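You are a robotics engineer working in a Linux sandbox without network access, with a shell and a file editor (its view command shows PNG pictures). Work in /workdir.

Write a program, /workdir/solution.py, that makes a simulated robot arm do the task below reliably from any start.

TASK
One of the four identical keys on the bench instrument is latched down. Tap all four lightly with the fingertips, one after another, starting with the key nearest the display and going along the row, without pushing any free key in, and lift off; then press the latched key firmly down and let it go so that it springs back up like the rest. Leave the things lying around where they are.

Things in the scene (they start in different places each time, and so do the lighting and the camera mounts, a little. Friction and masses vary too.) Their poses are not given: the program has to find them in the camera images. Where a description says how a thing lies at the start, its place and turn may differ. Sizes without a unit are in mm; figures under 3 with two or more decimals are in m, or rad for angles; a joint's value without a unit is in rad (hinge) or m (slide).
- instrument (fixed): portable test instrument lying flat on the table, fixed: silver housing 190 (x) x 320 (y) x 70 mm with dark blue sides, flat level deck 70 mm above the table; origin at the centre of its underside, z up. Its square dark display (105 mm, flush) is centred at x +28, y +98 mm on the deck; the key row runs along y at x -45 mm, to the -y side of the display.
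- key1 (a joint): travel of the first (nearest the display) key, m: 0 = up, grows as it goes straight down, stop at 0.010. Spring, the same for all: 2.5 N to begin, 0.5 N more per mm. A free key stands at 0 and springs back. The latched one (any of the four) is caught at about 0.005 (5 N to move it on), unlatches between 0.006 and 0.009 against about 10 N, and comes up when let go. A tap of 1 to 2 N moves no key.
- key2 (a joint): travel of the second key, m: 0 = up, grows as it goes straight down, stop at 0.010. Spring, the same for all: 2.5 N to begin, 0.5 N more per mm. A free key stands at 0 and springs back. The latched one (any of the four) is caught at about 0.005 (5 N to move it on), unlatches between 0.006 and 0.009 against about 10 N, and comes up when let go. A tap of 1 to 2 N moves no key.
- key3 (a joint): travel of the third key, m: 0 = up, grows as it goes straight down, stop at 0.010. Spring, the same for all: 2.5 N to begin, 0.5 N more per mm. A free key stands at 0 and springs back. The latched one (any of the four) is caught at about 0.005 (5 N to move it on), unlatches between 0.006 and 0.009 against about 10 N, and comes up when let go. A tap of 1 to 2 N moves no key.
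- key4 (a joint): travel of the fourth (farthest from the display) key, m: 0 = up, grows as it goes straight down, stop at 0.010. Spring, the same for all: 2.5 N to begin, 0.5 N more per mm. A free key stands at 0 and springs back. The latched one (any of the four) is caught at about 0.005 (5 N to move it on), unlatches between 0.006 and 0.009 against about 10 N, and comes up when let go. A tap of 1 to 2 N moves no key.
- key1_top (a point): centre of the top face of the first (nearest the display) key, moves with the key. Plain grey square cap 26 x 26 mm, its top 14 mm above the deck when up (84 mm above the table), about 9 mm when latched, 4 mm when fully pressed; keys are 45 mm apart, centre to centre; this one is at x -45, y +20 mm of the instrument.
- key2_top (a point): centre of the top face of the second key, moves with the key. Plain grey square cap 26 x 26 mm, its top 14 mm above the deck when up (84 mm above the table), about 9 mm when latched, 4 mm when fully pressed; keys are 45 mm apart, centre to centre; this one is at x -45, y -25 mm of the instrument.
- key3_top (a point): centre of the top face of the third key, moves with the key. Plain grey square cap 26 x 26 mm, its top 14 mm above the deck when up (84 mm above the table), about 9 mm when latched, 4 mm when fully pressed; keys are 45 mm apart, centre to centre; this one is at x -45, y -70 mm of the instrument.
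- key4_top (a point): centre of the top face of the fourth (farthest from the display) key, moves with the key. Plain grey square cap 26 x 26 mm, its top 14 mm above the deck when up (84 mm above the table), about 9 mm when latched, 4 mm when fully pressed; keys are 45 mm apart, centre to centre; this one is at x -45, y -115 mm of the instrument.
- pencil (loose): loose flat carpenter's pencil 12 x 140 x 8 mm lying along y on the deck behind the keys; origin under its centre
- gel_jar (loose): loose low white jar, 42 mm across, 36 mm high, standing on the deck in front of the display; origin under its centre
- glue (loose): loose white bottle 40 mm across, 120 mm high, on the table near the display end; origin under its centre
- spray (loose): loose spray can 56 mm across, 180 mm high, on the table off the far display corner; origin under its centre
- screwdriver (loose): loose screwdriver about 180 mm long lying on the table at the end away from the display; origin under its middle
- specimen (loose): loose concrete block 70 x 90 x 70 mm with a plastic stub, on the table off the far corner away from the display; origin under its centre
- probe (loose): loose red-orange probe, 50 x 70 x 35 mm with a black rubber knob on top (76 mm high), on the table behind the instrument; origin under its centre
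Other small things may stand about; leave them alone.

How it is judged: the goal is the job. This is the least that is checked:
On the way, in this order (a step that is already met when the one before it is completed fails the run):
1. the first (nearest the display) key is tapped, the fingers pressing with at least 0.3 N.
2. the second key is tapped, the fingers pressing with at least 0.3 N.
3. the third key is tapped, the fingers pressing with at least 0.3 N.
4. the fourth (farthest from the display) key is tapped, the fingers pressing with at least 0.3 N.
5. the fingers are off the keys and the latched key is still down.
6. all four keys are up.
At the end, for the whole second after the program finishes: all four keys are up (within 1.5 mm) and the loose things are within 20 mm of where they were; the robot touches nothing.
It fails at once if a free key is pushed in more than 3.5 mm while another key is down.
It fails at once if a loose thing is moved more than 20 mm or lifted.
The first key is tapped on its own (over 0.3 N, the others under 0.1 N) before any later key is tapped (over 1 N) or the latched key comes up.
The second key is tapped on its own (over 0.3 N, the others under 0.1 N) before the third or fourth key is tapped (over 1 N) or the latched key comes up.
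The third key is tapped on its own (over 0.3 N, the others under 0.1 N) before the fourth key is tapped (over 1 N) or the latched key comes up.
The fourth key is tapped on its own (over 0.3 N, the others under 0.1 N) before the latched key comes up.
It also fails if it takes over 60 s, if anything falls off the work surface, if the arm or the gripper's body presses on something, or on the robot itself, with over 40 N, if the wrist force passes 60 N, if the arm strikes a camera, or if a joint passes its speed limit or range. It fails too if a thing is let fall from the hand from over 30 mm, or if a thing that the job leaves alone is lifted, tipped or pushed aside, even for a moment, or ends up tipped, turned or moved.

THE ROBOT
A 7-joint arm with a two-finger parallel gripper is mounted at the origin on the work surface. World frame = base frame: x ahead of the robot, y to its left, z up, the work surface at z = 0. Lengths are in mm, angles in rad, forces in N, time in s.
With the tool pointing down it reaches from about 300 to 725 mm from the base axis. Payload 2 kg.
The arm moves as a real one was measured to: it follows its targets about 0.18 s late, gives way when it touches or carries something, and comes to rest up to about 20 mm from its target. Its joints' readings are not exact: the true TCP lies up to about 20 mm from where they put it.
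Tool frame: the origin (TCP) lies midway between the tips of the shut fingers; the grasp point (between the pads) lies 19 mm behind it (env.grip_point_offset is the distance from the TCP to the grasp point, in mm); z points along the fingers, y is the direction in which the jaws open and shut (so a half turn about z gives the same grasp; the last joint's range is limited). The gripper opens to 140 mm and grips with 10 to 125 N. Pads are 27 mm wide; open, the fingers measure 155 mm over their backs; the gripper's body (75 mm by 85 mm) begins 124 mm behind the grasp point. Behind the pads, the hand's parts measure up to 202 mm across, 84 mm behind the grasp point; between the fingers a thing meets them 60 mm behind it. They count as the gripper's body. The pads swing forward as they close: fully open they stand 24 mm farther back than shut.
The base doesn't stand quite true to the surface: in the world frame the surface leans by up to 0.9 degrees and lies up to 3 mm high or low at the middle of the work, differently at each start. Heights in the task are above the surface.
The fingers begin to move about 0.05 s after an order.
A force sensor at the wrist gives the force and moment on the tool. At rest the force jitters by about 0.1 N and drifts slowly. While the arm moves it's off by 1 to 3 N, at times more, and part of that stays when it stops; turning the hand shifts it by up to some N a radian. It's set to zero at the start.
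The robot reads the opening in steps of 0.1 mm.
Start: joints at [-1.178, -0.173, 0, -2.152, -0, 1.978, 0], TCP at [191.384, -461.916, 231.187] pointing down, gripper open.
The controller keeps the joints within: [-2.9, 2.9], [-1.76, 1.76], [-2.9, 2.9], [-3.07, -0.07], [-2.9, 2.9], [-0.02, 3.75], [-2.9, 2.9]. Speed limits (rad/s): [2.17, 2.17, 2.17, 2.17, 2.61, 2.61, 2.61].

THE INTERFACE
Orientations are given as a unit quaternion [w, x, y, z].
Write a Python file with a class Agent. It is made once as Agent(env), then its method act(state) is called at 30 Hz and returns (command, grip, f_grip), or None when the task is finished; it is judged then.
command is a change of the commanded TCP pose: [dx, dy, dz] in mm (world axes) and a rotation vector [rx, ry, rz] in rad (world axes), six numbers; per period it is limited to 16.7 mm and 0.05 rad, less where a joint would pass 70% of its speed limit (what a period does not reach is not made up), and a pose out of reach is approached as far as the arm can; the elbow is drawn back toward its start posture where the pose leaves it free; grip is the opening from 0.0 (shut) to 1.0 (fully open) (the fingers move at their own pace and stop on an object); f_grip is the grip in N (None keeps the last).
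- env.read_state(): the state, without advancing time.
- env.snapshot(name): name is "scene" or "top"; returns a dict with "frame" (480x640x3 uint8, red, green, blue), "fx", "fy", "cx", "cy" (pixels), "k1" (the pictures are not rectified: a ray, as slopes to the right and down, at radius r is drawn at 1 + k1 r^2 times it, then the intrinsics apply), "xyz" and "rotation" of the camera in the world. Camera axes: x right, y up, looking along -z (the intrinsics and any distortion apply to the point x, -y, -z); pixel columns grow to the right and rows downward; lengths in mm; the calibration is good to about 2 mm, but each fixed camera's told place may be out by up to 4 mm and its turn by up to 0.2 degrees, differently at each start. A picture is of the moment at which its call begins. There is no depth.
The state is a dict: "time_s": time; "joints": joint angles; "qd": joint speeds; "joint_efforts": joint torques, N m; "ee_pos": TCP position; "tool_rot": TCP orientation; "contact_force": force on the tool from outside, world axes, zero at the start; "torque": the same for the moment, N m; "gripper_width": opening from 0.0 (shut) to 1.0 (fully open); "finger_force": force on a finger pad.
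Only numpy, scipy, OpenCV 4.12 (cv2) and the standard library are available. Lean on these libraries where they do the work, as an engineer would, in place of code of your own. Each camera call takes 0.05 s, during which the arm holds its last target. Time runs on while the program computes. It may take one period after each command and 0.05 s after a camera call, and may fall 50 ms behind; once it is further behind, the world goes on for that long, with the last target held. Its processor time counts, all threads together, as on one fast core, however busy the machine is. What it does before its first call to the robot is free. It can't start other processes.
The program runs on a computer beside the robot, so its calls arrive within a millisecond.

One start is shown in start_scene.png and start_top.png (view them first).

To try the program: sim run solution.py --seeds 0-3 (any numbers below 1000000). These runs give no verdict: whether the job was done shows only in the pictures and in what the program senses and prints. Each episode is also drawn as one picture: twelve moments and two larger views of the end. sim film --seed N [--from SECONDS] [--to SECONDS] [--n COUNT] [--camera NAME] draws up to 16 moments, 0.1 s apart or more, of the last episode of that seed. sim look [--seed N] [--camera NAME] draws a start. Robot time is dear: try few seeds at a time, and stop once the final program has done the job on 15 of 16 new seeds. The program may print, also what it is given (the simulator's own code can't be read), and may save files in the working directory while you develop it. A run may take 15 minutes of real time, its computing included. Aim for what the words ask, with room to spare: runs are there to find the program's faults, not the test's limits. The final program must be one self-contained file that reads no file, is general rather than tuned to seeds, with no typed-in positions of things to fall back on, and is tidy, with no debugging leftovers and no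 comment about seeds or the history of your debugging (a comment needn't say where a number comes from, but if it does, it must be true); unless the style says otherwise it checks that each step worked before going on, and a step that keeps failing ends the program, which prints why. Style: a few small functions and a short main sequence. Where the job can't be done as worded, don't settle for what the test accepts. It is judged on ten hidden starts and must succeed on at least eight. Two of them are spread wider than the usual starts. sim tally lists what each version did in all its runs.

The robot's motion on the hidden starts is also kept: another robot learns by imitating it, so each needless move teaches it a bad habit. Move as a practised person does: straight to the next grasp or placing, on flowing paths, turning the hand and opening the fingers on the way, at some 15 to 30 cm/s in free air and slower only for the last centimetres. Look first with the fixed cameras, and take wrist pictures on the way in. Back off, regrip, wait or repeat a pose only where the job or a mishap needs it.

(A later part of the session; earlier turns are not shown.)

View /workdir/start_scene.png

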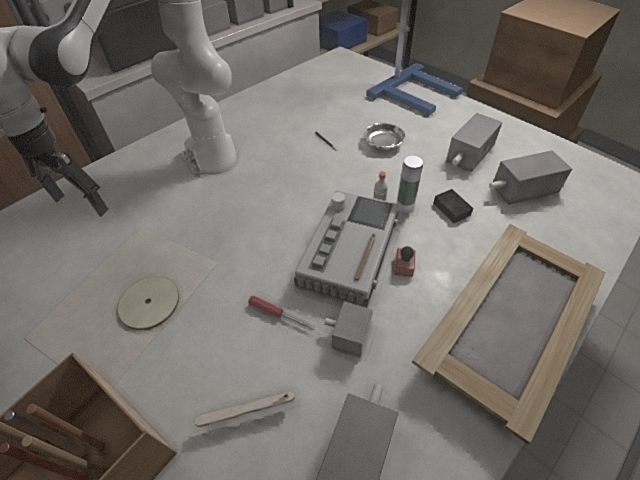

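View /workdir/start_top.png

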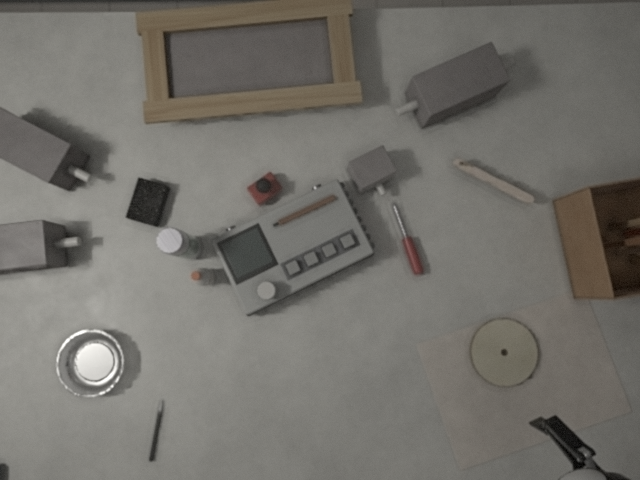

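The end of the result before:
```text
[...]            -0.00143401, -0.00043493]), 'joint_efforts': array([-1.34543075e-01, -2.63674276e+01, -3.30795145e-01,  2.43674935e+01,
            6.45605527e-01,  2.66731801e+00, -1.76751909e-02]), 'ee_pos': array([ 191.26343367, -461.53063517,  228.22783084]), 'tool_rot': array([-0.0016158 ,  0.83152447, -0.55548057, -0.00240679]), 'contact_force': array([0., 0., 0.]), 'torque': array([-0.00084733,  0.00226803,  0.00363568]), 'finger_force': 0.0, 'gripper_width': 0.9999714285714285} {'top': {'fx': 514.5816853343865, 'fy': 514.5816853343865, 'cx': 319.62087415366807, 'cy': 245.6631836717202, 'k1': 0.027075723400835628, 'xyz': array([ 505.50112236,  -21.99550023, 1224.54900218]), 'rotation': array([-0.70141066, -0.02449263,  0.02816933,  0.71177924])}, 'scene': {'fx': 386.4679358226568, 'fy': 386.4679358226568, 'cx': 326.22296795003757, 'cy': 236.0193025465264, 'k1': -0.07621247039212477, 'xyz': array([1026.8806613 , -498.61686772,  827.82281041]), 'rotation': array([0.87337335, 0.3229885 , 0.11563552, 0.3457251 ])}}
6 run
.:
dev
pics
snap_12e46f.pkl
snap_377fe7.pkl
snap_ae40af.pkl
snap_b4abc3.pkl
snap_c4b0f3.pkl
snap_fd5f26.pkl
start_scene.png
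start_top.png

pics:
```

```bash
cd /workdir; i=0; for h in fd5f26 b4abc3 377fe7 12e46f c4b0f3 ae40af; do mv snap_$h.pkl dev/s$i.pkl; i=$((i+1)); done
cat > dev/mont.py <<'E'
import pickle,cv2,numpy as np
D=[pickle.load(open(f'dev/s{i}.pkl','rb')) for i in range(6)]
for n in('top','scene'):
    im=[d[n]['frame'][...,::-1] for d in D]
    cv2.imwrite(f'dev/m_{n}.png',np.vstack([np.hstack(im[:3]),np.hstack(im[3:])]))
a=cv2.resize(D[0]['top']['frame'][160:330,200:390,::-1],None,fx=5,fy=5,interpolation=cv2.INTER_CUBIC)
b=cv2.resize(D[0]['scene']['frame'][160:330,260:430,::-1],None,fx=5,fy=5,interpolation=cv2.INTER_CUBIC)
cv2.imwrite('dev/z.png',np.hstack([a,b]))
E
python3 dev/mont.py
```

View /workdir/dev/m_top.png

View /workdir/dev/m_scene.png

View /workdir/dev/z.png

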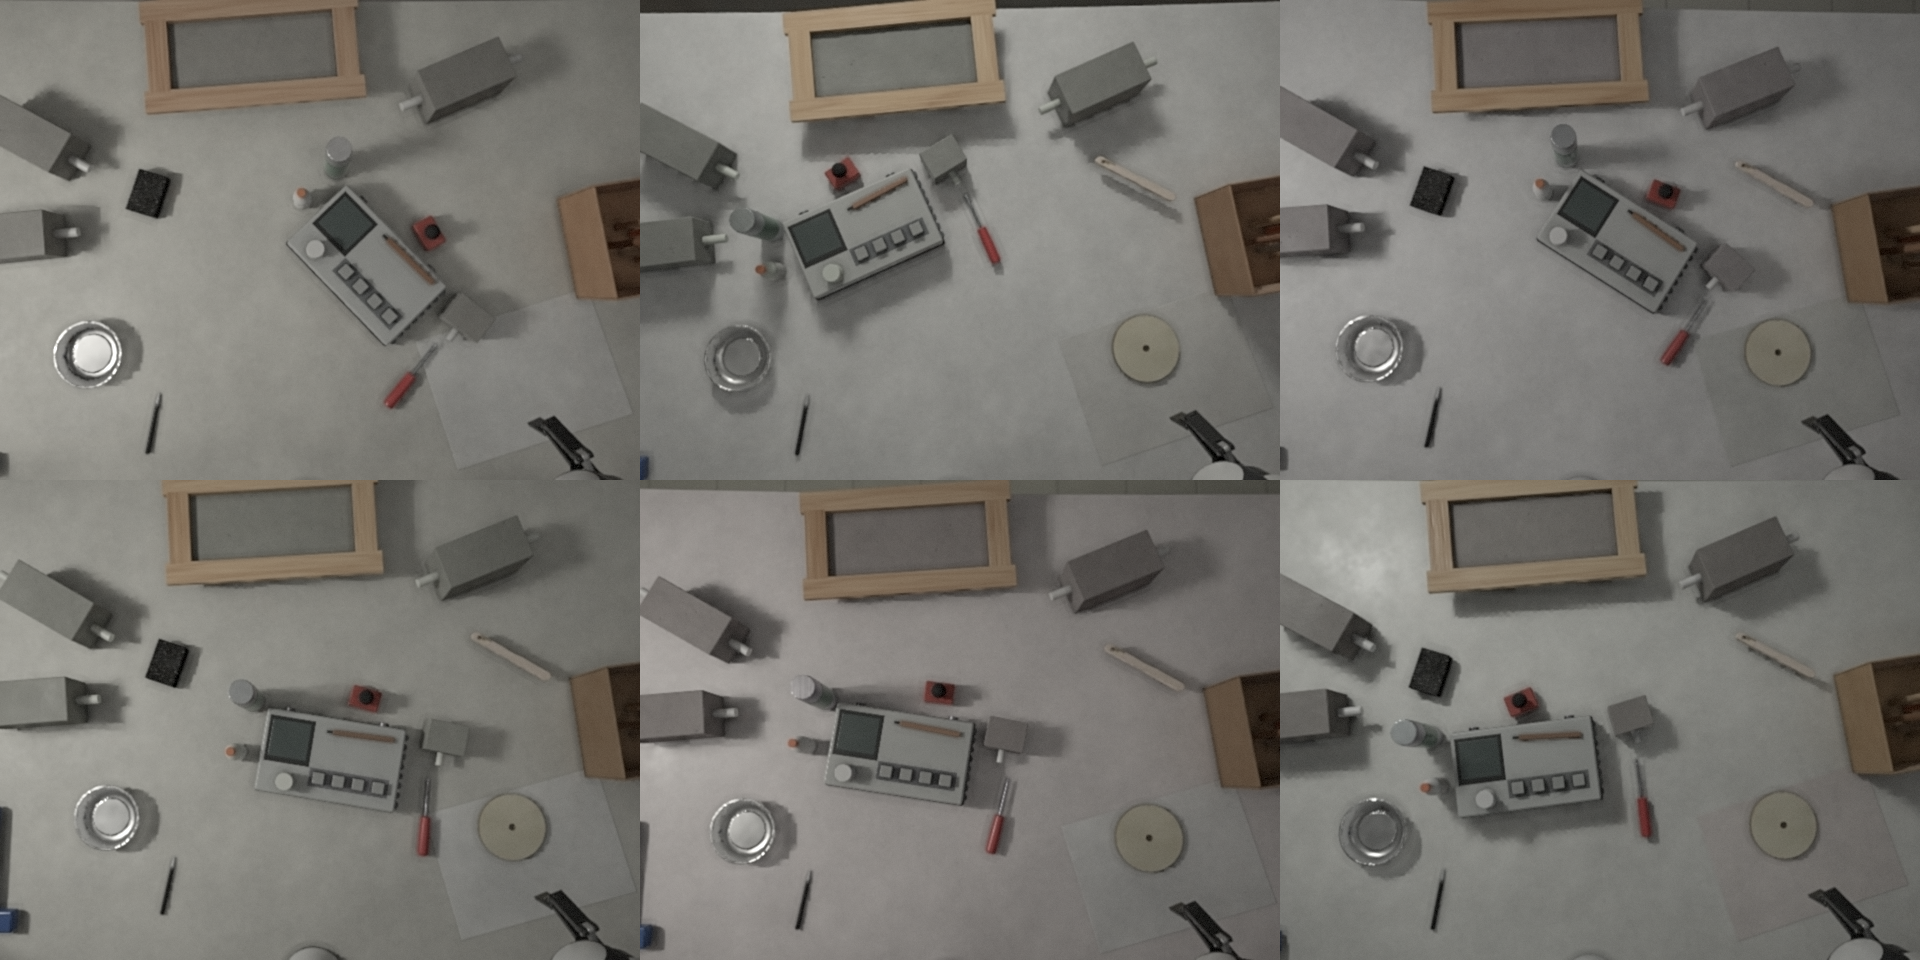

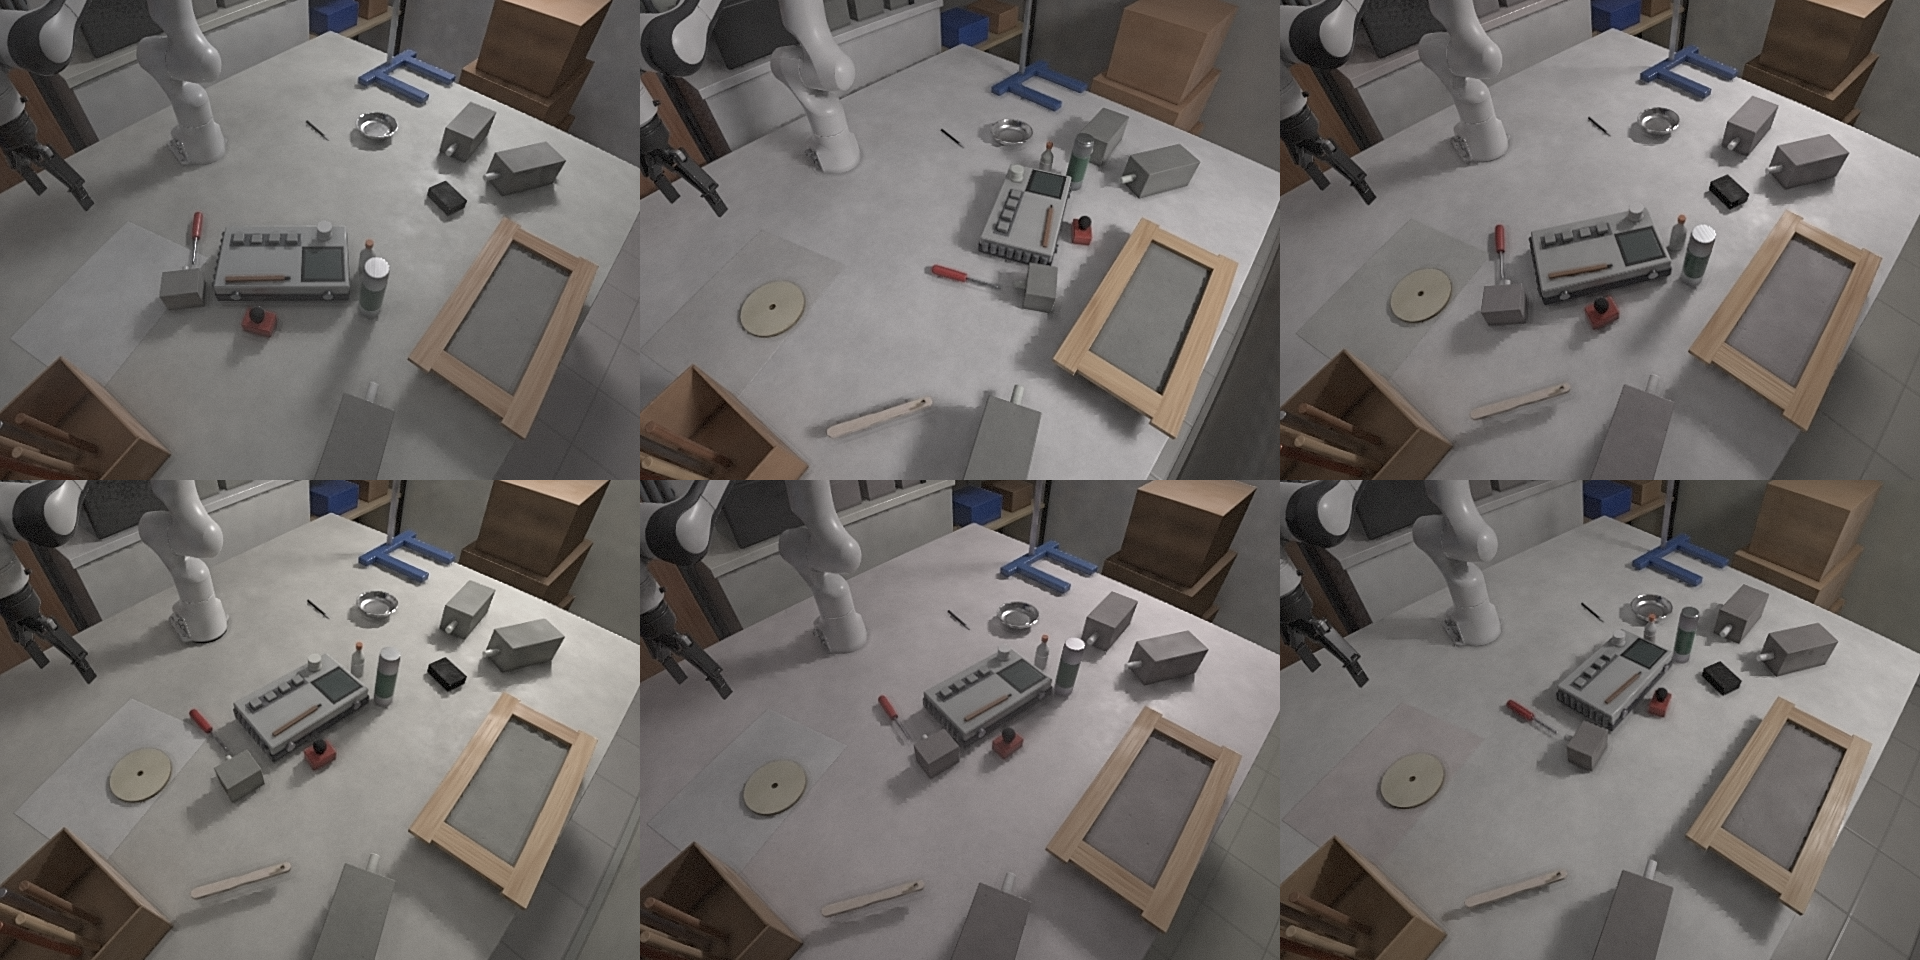

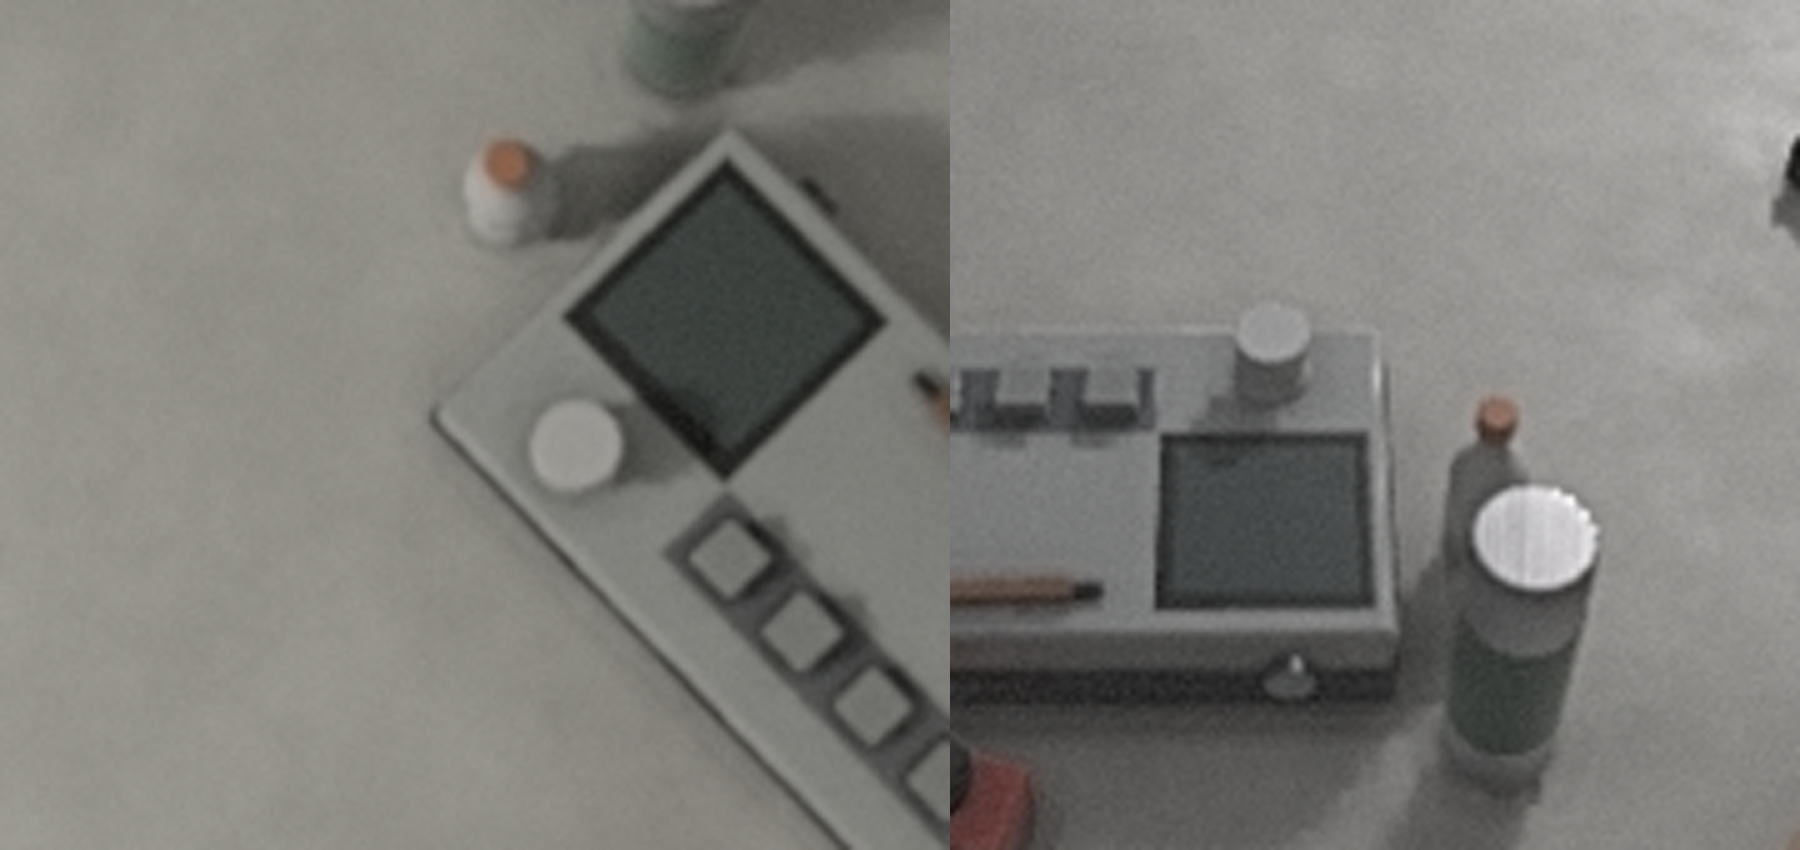

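```bash
cd /workdir; cat > dev/vis.py <<'E'
import cv2
import numpy as np
from scipy.ndimage import map_coordinates
from scipy.optimize import minimize
from scipy.spatial.transform import Rotation

DECK_Z, KEY_Z = 70.0, 84.0
KEYS = np.array([[-45.0, y, KEY_Z] for y in (20, -25, -70, -115)])

def rotation(quat):
    return Rotation.from_quat(np.roll(quat, -1))

def project(shot, points):
    """Pixel (column, row) of world points."""
    p = (points - shot["xyz"]) @ rotation(shot["rotation"]).as_matrix()
    slope = p[..., :2] * [1, -1] / -p[..., 2:]
    slope = slope * (1 + shot["k1"] * (slope ** 2).sum(-1, keepdims=True))
    return slope * [shot["fx"], shot["fy"]] + [shot["cx"], shot["cy"]]

def brightness(shot, points):
    pixels = project(shot, points)
    return map_coordinates(shot["grey"], [pixels[..., 1], pixels[..., 0]], order=1, mode="nearest")

def prep(shot):
    shot["grey"] = cv2.cvtColor(shot["frame"], cv2.COLOR_RGB2GRAY).astype(np.float32)
    return shot

def place(pose, points):
    return points @ Rotation.from_euler("z", pose[2], degrees=True).as_matrix().T + [pose[0], pose[1], 0]

def grid(xs, ys, z):
    x, y = np.meshgrid(xs, ys, indexing="ij")
    return np.stack([x, y, np.full(x.shape, z)], -1)

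def deck_model(points):
    def inside(x, y, wx, wy):
        return (abs(points[..., 0] - x) < wx / 2) & (abs(points[..., 1] - y) < wy / 2)
    shade = np.ones(points.shape[:-1], np.float32)
    shade[inside(28, 98, 105, 105)] = 0.3
    shade[inside(28, 98, 89, 89)] = 0.5
    shade[inside(-45, -47.5, 40, 180)] = 0.5
    caps = np.any([inside(x, y, 26, 26) for x, y, _ in KEYS], axis=0)
    shade[caps] = 0.95
    return shade, caps

def find_instrument(shot):
    table = grid(np.arange(150, 900, 5.0), np.arange(-550, 550, 5.0), DECK_Z)
    plan = brightness(shot, table)
    patch = grid(*[np.arange(-170, 171, 5.0)] * 2, 0)
    best = (-1, None)
    for yaw in range(-180, 180, 6):
        local = place((0, 0, -yaw), patch)
        shade,_=deck_model(local)
        hp=lambda a:cv2.GaussianBlur(a,(0,0),.8)-cv2.GaussianBlur(a,(0,0),4)
        match = cv2.matchTemplate(hp(plan), hp(shade), cv2.TM_CCOEFF_NORMED)
        _, score, _, (j, i) = cv2.minMaxLoc(match)
        if score > best[0]: best = (score, [*table[i + 34, j + 34, :2], yaw])
    deck = grid(np.arange(-74.25, 88, 1.5), np.arange(-149.25, 156, 1.5), DECK_Z).reshape(-1, 3)
    shade, caps = deck_model(deck)
    deck[caps, 2] = KEY_Z
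    x0=np.array(best[1])
    fit = minimize(lambda p: -np.corrcoef(brightness(shot, place(p, deck)), shade)[0, 1], x0, method="Nelder-Mead",
        options=dict(initial_simplex=np.vstack([x0, x0 + np.diag([3, 3, 2])]), xatol=0.1, fatol=1e-3))
    return fit.x, -fit.fun, best[0]
E
cat > dev/t1.py <<'E'
import pickle,time
from vis import *
rows=[]
for i in range(6):
    d=pickle.load(open(f'dev/s{i}.pkl','rb'))
    t=time.process_time();p,s,c=find_instrument(prep(d['top']));print(p,s,c,time.process_time()-t)
    g=grid(np.arange(-110,110,.5),np.arange(-180,180,.5),70)
    r=[]
    for n in('top','scene'):
        im=cv2.cvtColor(np.clip(brightness(prep(d[n]),place(p,g))*1.4,0,255).astype(np.uint8),8)
        for x,y,w,h in [(28,98,105,105),(-45,-47.5,40,180),(0,0,190,320)]:
            cv2.rectangle(im,(int((y-h/2+180)*2),int((x-w/2+110)*2)),(int((y+h/2+180)*2),int((x+w/2+110)*2)),(0,0,255))
        r.append(im)
    rows.append(np.hstack(r))
cv2.imwrite('dev/z.png',np.vstack(rows[:4]))
E
python3 dev/t1.py
```

View /workdir/dev/z.png

```text
[ 562.60899116 -135.62782831  -46.05508566] 0.8577588190588074 0.5796294808387756 0.13364152400000007
[638.13004799 202.71878083  23.18710611] 0.8447732309894468 0.5636494159698486 0.1354125020000001
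[664.84635336 254.4259228  -17.97436859] 0.7274976355576663 0.5864042639732361 0.11678204499999989
[506.40517149 -29.73373625  -8.03835043] 0.8556282020336093 0.5500794053077698 0.11001911200000003
[543.28283983 126.59253274  -7.94622784] 0.8424120391199218 0.5061281323432922 0.12386311800000005
[503.14569012 140.79502497   6.48972867] 0.8605229724201034 0.5586419701576233 0.1089417119999998
```

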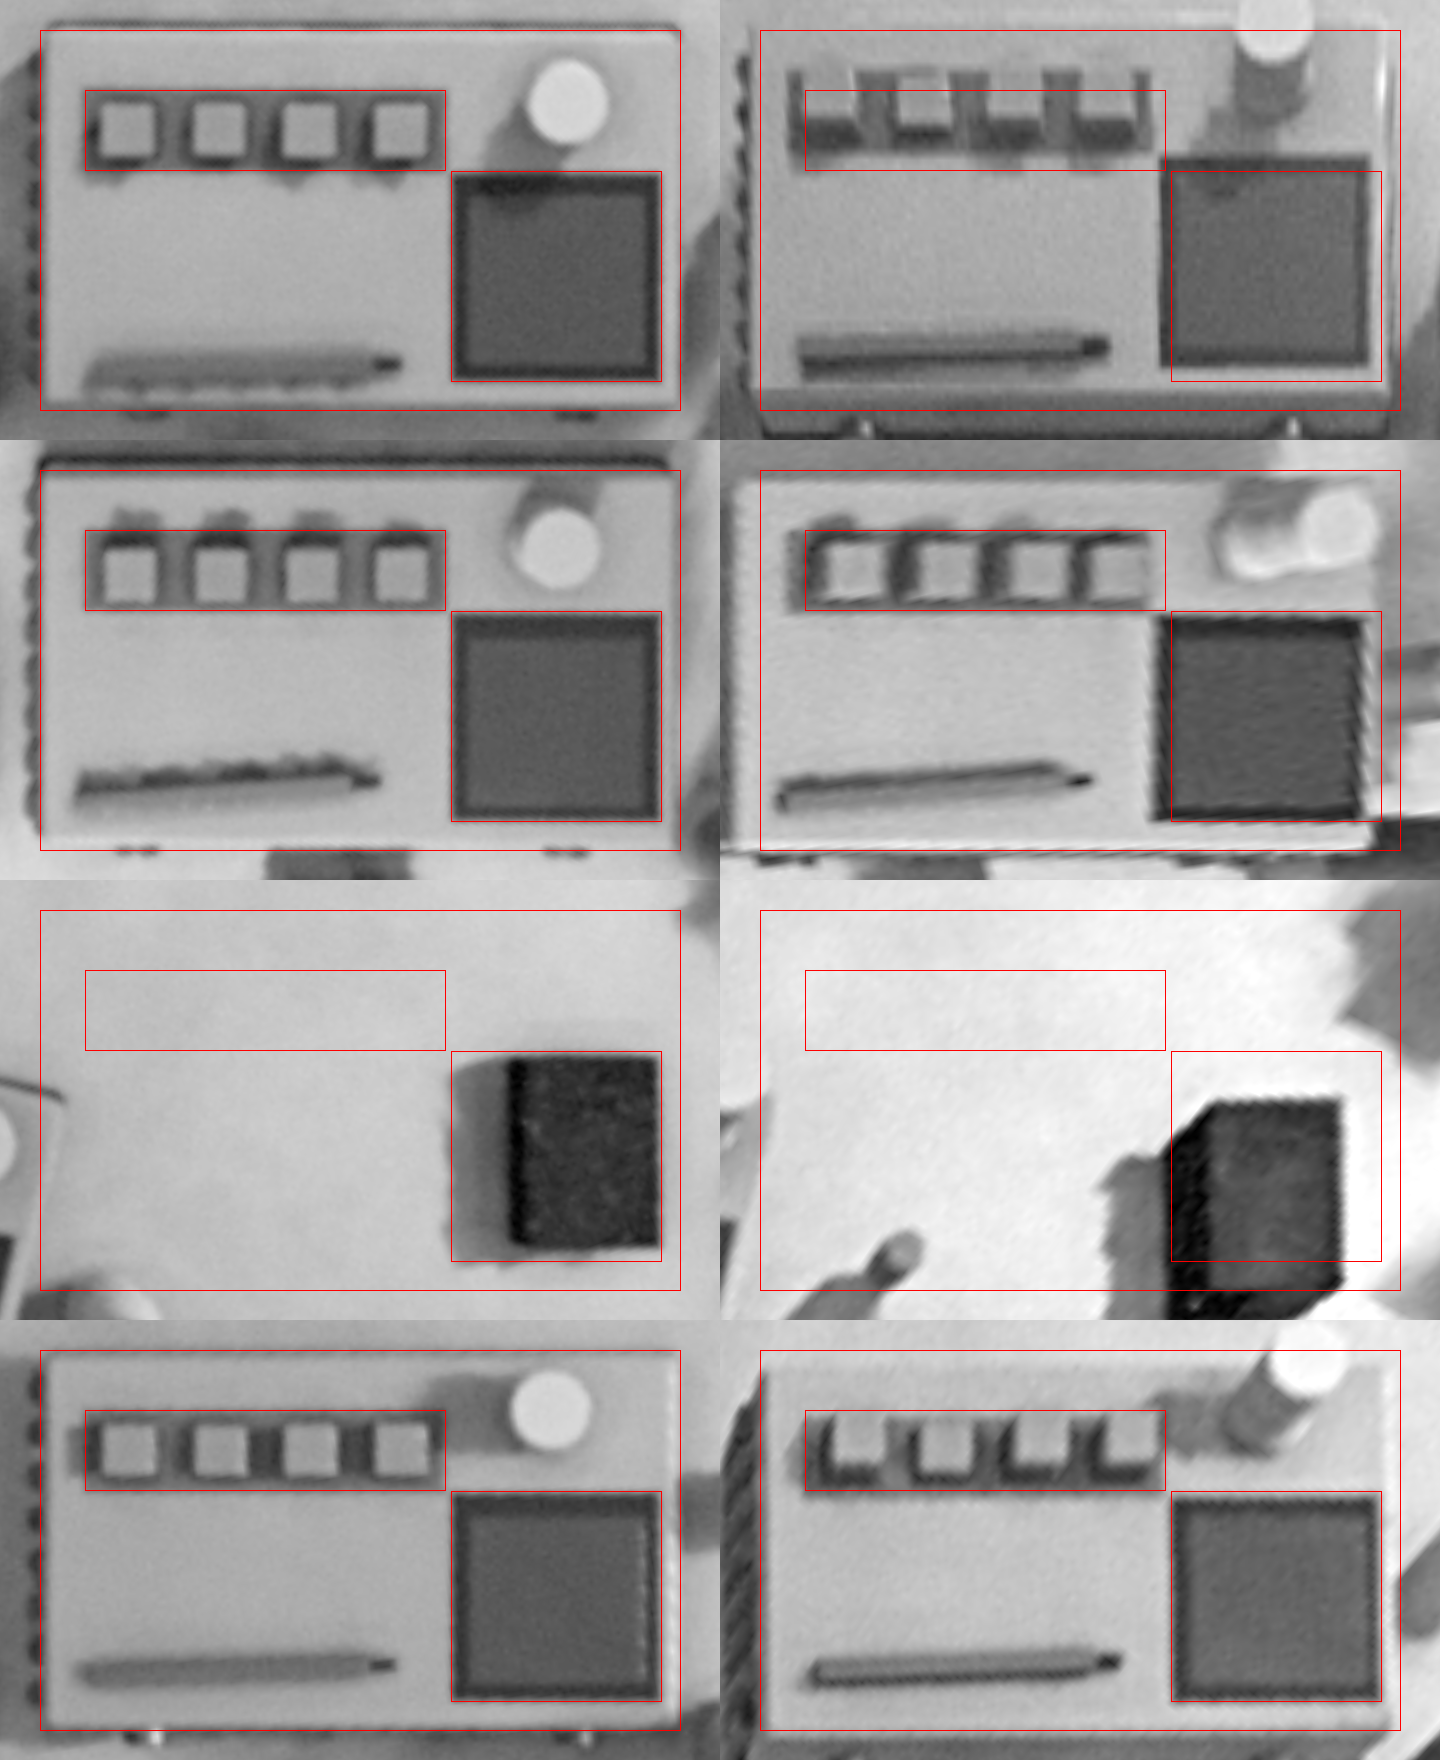

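```bash
cd /workdir; python3 - <<'E'
s=open('dev/vis.py').read()
s=s[:s.index('def find_instrument')]+'''
def deck_samples():
    deck = grid(np.arange(-74.25, 88, 1.5), np.arange(-149.25, 156, 1.5), DECK_Z).reshape(-1, 3)
    shade, caps = deck_model(deck)
    deck[caps, 2] = KEY_Z
    return deck, shade
DECK, SHADE = deck_samples()

def likeness(shot, pose):
    return np.corrcoef(brightness(shot, place(pose, DECK)), SHADE)[0, 1]

def detail(image):
    return cv2.GaussianBlur(image, (0, 0), 0.8) - cv2.GaussianBlur(image, (0, 0), 2.5)

def search_instrument(shot):
    table = grid(np.arange(100, 950, 4.0), np.arange(-600, 600, 4.0), DECK_Z)
    plan = detail(brightness(shot, table))
    patch = grid(*[np.arange(-100, 101, 4.0)] * 2, 0)
    middle = KEYS.mean(0)
    poses = []
    for yaw in range(-90, 90, 4):
        row = detail(deck_model(place((0, 0, -yaw), patch) + middle, False)[0])
        j, i = cv2.minMaxLoc(cv2.matchTemplate(plan, row, cv2.TM_CCOEFF_NORMED))[3]
        centre = table[i + 25, j + 25]
        poses += [np.array([*place((*centre[:2], turn), -middle)[:2], turn]) for turn in (yaw, yaw + 180)]
    return max(poses, key=lambda pose: likeness(shot, pose))

def climb(score, start, step):
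    simplex = np.vstack([start, start + step * np.eye(len(start))])
    fit = minimize(lambda p: -score(p), start, method="Nelder-Mead", options=dict(initial_simplex=simplex, xatol=0.1, fatol=1e-3))
    return fit.x, -fit.fun
def fit_instrument(shot, guess):
    return climb(lambda p: likeness(shot, p), guess, 3)
'''
s=s.replace('def deck_model(points):','def deck_model(points, display=True):').replace('''    shade[inside(28, 98, 105, 105)] = 0.3
    shade[inside(28, 98, 89, 89)] = 0.5''','''    if display:
        shade[inside(28, 98, 105, 105)] = 0.3
        shade[inside(28, 98, 91, 91)] = 0.5''')
open('dev/vis.py','w').write(s)
E
cat > dev/t1.py <<'E'
import pickle,time
from vis import *
for i in range(6):
    d=pickle.load(open(f'dev/s{i}.pkl','rb'))
    t=time.process_time();g=search_instrument(prep(d['top']));p,s=fit_instrument(d['top'],g);print(g,p,s,fit_instrument(prep(d['scene']),p),time.process_time()-t)
E
python3 dev/t1.py
cat dev/vis.py > dev/ex1.py; cat >> dev/ex1.py <<'E'
import pickle
class Agent:
    def __init__(s,env):
        s.env=env; s.g=s.run(); s.log=[]; s.shots=[]
    def act(s,st):
        s.st=st
        r=next(s.g,None)
        s.log.append(dict(st,cmd=s.p.copy()))
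        if r is None: pickle.dump(dict(log=s.log,shots=s.shots,pose=s.pose),open(f'ex1_{s.pose[0]:.0f}_{s.pose[1]:.0f}.pkl','wb'))
        return r
    def to(s,p,R=None):
        R=s.R if R is None else R
        c=np.r_[p-s.p,(R*s.R.inv()).as_rotvec()]; s.p=np.array(p);s.R=R
        return c,0.,40.
    def snap(s):
        d={}
        for n in('scene','top'):
            st=s.env.read_state(); d[n]=s.env.snapshot(n); d[n]['st']=st
        s.shots.append(d); return d
    def move(s,p,T,R=None):
        p0,R0=s.p,s.R; rv=((R or R0)*R0.inv()).as_rotvec() if R is not None else np.zeros(3); n=int(T*30)
        for i in range(1,n+1):
            u=i/n;u=u**3*(10-15*u+6*u*u)
            yield s.to(p0+(p-p0)*u,Rotation.from_rotvec(rv*u)*R0)
    def wait(s,T):
        for i in range(int(T*30)): yield s.to(s.p)
    def run(s):
        s.p=s.st['ee_pos'].copy(); s.R=rotation(s.st['tool_rot'])
        d=s.snap(); top=prep(dict(d['top'])); s.pose,_=fit_instrument(top,search_instrument(top)); print(s.pose)
        K=place(s.pose,KEYS)
        R=Rotation.from_euler('xz',[180,s.pose[2]],degrees=True)
        p0,R0=s.p,s.R; rv=(R*R0.inv()).as_rotvec()
        for i in range(1,101):
            u=i/100;u=u**3*(10-15*u+6*u*u)
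            p=p0+(K[0]+[0,0,45]-p0)*[u,u,u**3]
            yield s.to(p,Rotation.from_rotvec(rv*u)*R0)
            if i in(35,50,65): s.snap()
        yield from s.wait(.7); s.snap()
        e=K[0]+[0,0,45]-s.st['ee_pos'];print('rest',e)
        for k,v in zip(K,(10,6,4,15)):
            yield from s.move(k+[0,0,25]+e,.7); yield from s.wait(.5); s.snap()
            f0=np.mean([l['contact_force'][2] for l in s.log[-5:]])
            while s.st['contact_force'][2]-f0<2 and s.st['ee_pos'][2]>60: yield s.to(s.p-[0,0,v/30])
            yield from s.wait(.4); s.snap(); print(s.st['ee_pos']-k,s.st['contact_force'][2]-f0)
            yield from s.move(s.p+[0,0,20],.5)
E
sim run dev/ex1.py --seeds 0-2; ls . pics
```

```text
[ 561.42826719 -135.37401842  -46.        ] [ 562.57325884 -135.60735574  -46.0321482 ] 0.8546574200822675 (array([ 552.45315751, -134.08669631,  -46.10483268]), np.float64(0.7462411626491422)) 0.49369797700000007
[639.92946027 200.8985298   22.        ] [638.14281843 202.72122143  23.22839726] 0.8423221486267024 (array([641.71441812, 195.50546912,  23.01848678]), np.float64(0.8364647160530888)) 0.4300817549999998
[618.72114317 -69.36379332 -30.        ] [618.95721317 -70.96059045 -31.24025875] 0.8550425924428471 (array([613.75213005, -69.44475177, -30.74880641]), np.float64(0.7623709691533269)) 0.42551976499999977
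[505.7185873  -29.46399082  -6.        ] [506.37975271 -29.72739897  -8.05495264] 0.8531714690972233 (array([508.63208812, -30.48827597,  -7.45181724]), np.float64(0.7747168068372453)) 0.43908692800000004
[544.56463732 126.96420027 -10.        ] [543.24197032 126.60775457  -7.9728721 ] 0.840619900637374 (array([537.84830447, 132.30566947,  -7.9462148 ]), np.float64(0.7543851079657317)) 0.44374224100000026
[503.78838329 139.94357088   6.        ] [503.07338136 140.82932006   6.4999795 ] 0.858917715816813 (array([500.77959098, 140.71855353,   6.985544  ]), np.float64(0.8368270899703576)) 0.4479819909999998
seed 0: ran (28.97 s, 0.27 s of it while the program computed)
  peaks (forces smoothed over 0.04 s; joint_speed as a share of its limit): {'wrist_N': 2.71, 'joint_speed': 0.17}
  printed:
    [ 562.53193293 -135.58293354  -46.06548099]
    rest [ 7.52716595 -1.81514058  1.38605107]
    [ 3.45148928 -1.71996991  9.68398274] 2.7275292103453244
    [ 5.13989355 -2.98194477  9.47299298] 2.0060663536803762
    [ 5.11606211 -2.62285731  3.97927535] 2.524310718291572
    [ 5.19032508 -1.97631101  8.02435038] 2.46477252928385
seed 1: ran (31.07 s, 0.28 s of it while the program computed)
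  peaks (forces smoothed over 0.04 s; joint_speed as a share of its limit): {'wrist_N': 5.0, 'joint_speed': 0.33}
  printed:
    [638.08497892 202.80213062  23.24459829]
    rest [2.69876837 4.07076213 4.24867433]
    [1.59462604 0.2190064  2.98749845] 4.791488511993343
    [ 3.10858955 -0.4685562   8.02431475] 2.3311494518916946
    [-0.45696788  0.30555563  7.95856081] 2.2097981297215403
    [-3.18027103 -0.76772063  7.65692099] 2.546196076902643
seed 2: ran (30.32 s, 0.29 s of it while the program computed)
  peaks (forces smoothed over 0.04 s; joint_speed as a share of its limit): {'wrist_N': 2.85, 'joint_speed': 0.21}
  printed:
    [618.92100376 -70.92668217 -31.21095571]
    rest [7.34957312 1.1387972  2.08165861]
    [ 3.75824314 -2.15359427  7.25946097] 2.155301622787878
    [ 4.90364586 -2.25141045  1.9266817 ] 2.2920978672155603
    [ 4.80759841 -1.06031436  6.25021212] 2.3294316442178182
    [ 4.61477188 -0.95359815  5.25072354] 2.438298246408894
seed 0 drawn, picture: /workdir/pics/film_9_0.png
seed 1 drawn, picture: /workdir/pics/film_9_1.png
seed 2 drawn, picture: /workdir/pics/film_9_2.png
3 run
.:
dev
ex1_563_-136.pkl
ex1_619_-71.pkl
ex1_638_203.pkl
pics
start_scene.png
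start_top.png

pics:
film_9_0.png
film_9_1.png
film_9_2.png
```

```bash
cd /workdir; mv ex1_563* dev/e0.pkl; mv ex1_638* dev/e1.pkl; mv ex1_619* dev/e2.pkl; python3 -c "import matplotlib; print('mpl')"
cat > dev/t2.py <<'E'
import pickle
from vis import *
rows=[];rows2=[]
for i in range(3):
    d=pickle.load(open(f'dev/e{i}.pkl','rb'))
    for n,js,h,R in(('scene',(4,5,6,12),50,rows),('top',(1,2,3,5),100,rows2)):
        r=[]
        for j in js:
            s=d['shots'][j][n];c=project(s,s['st']['ee_pos']);z=225/h
            o=c-[h,h*(1.4 if n=='scene' else 1)]
            im=cv2.warpAffine(s['frame'][...,::-1],np.array([[z,0,-o[0]*z],[0,z,-o[1]*z]]),(450,450),flags=cv2.INTER_CUBIC)
            im=cv2.convertScaleAbs(im,alpha=1.5)
            P=np.array([[x,y,zz] for zz in(0,-65) for x in(-13.5,13.5) for y in(-7.5,7.5)])
            for q in project(s,rotation(s['st']['tool_rot']).apply(P)+s['st']['ee_pos']): cv2.circle(im,tuple(((q-o)*z).round().astype(int).tolist()),2,(0,0,255),-1)
            r.append(im)
        R.append(np.hstack(r))
cv2.imwrite('dev/z.png',np.vstack(rows));cv2.imwrite('dev/z2.png',np.vstack(rows2))
E
python3 dev/t2.py
```

View /workdir/dev/z.png

View /workdir/dev/z2.png

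```text
Traceback (most recent call last):
  File "<string>", line 1, in <module>
    import matplotlib; print('mpl')
    ^^^^^^^^^^^^^^^^^
ModuleNotFoundError: No module named 'matplotlib'
```

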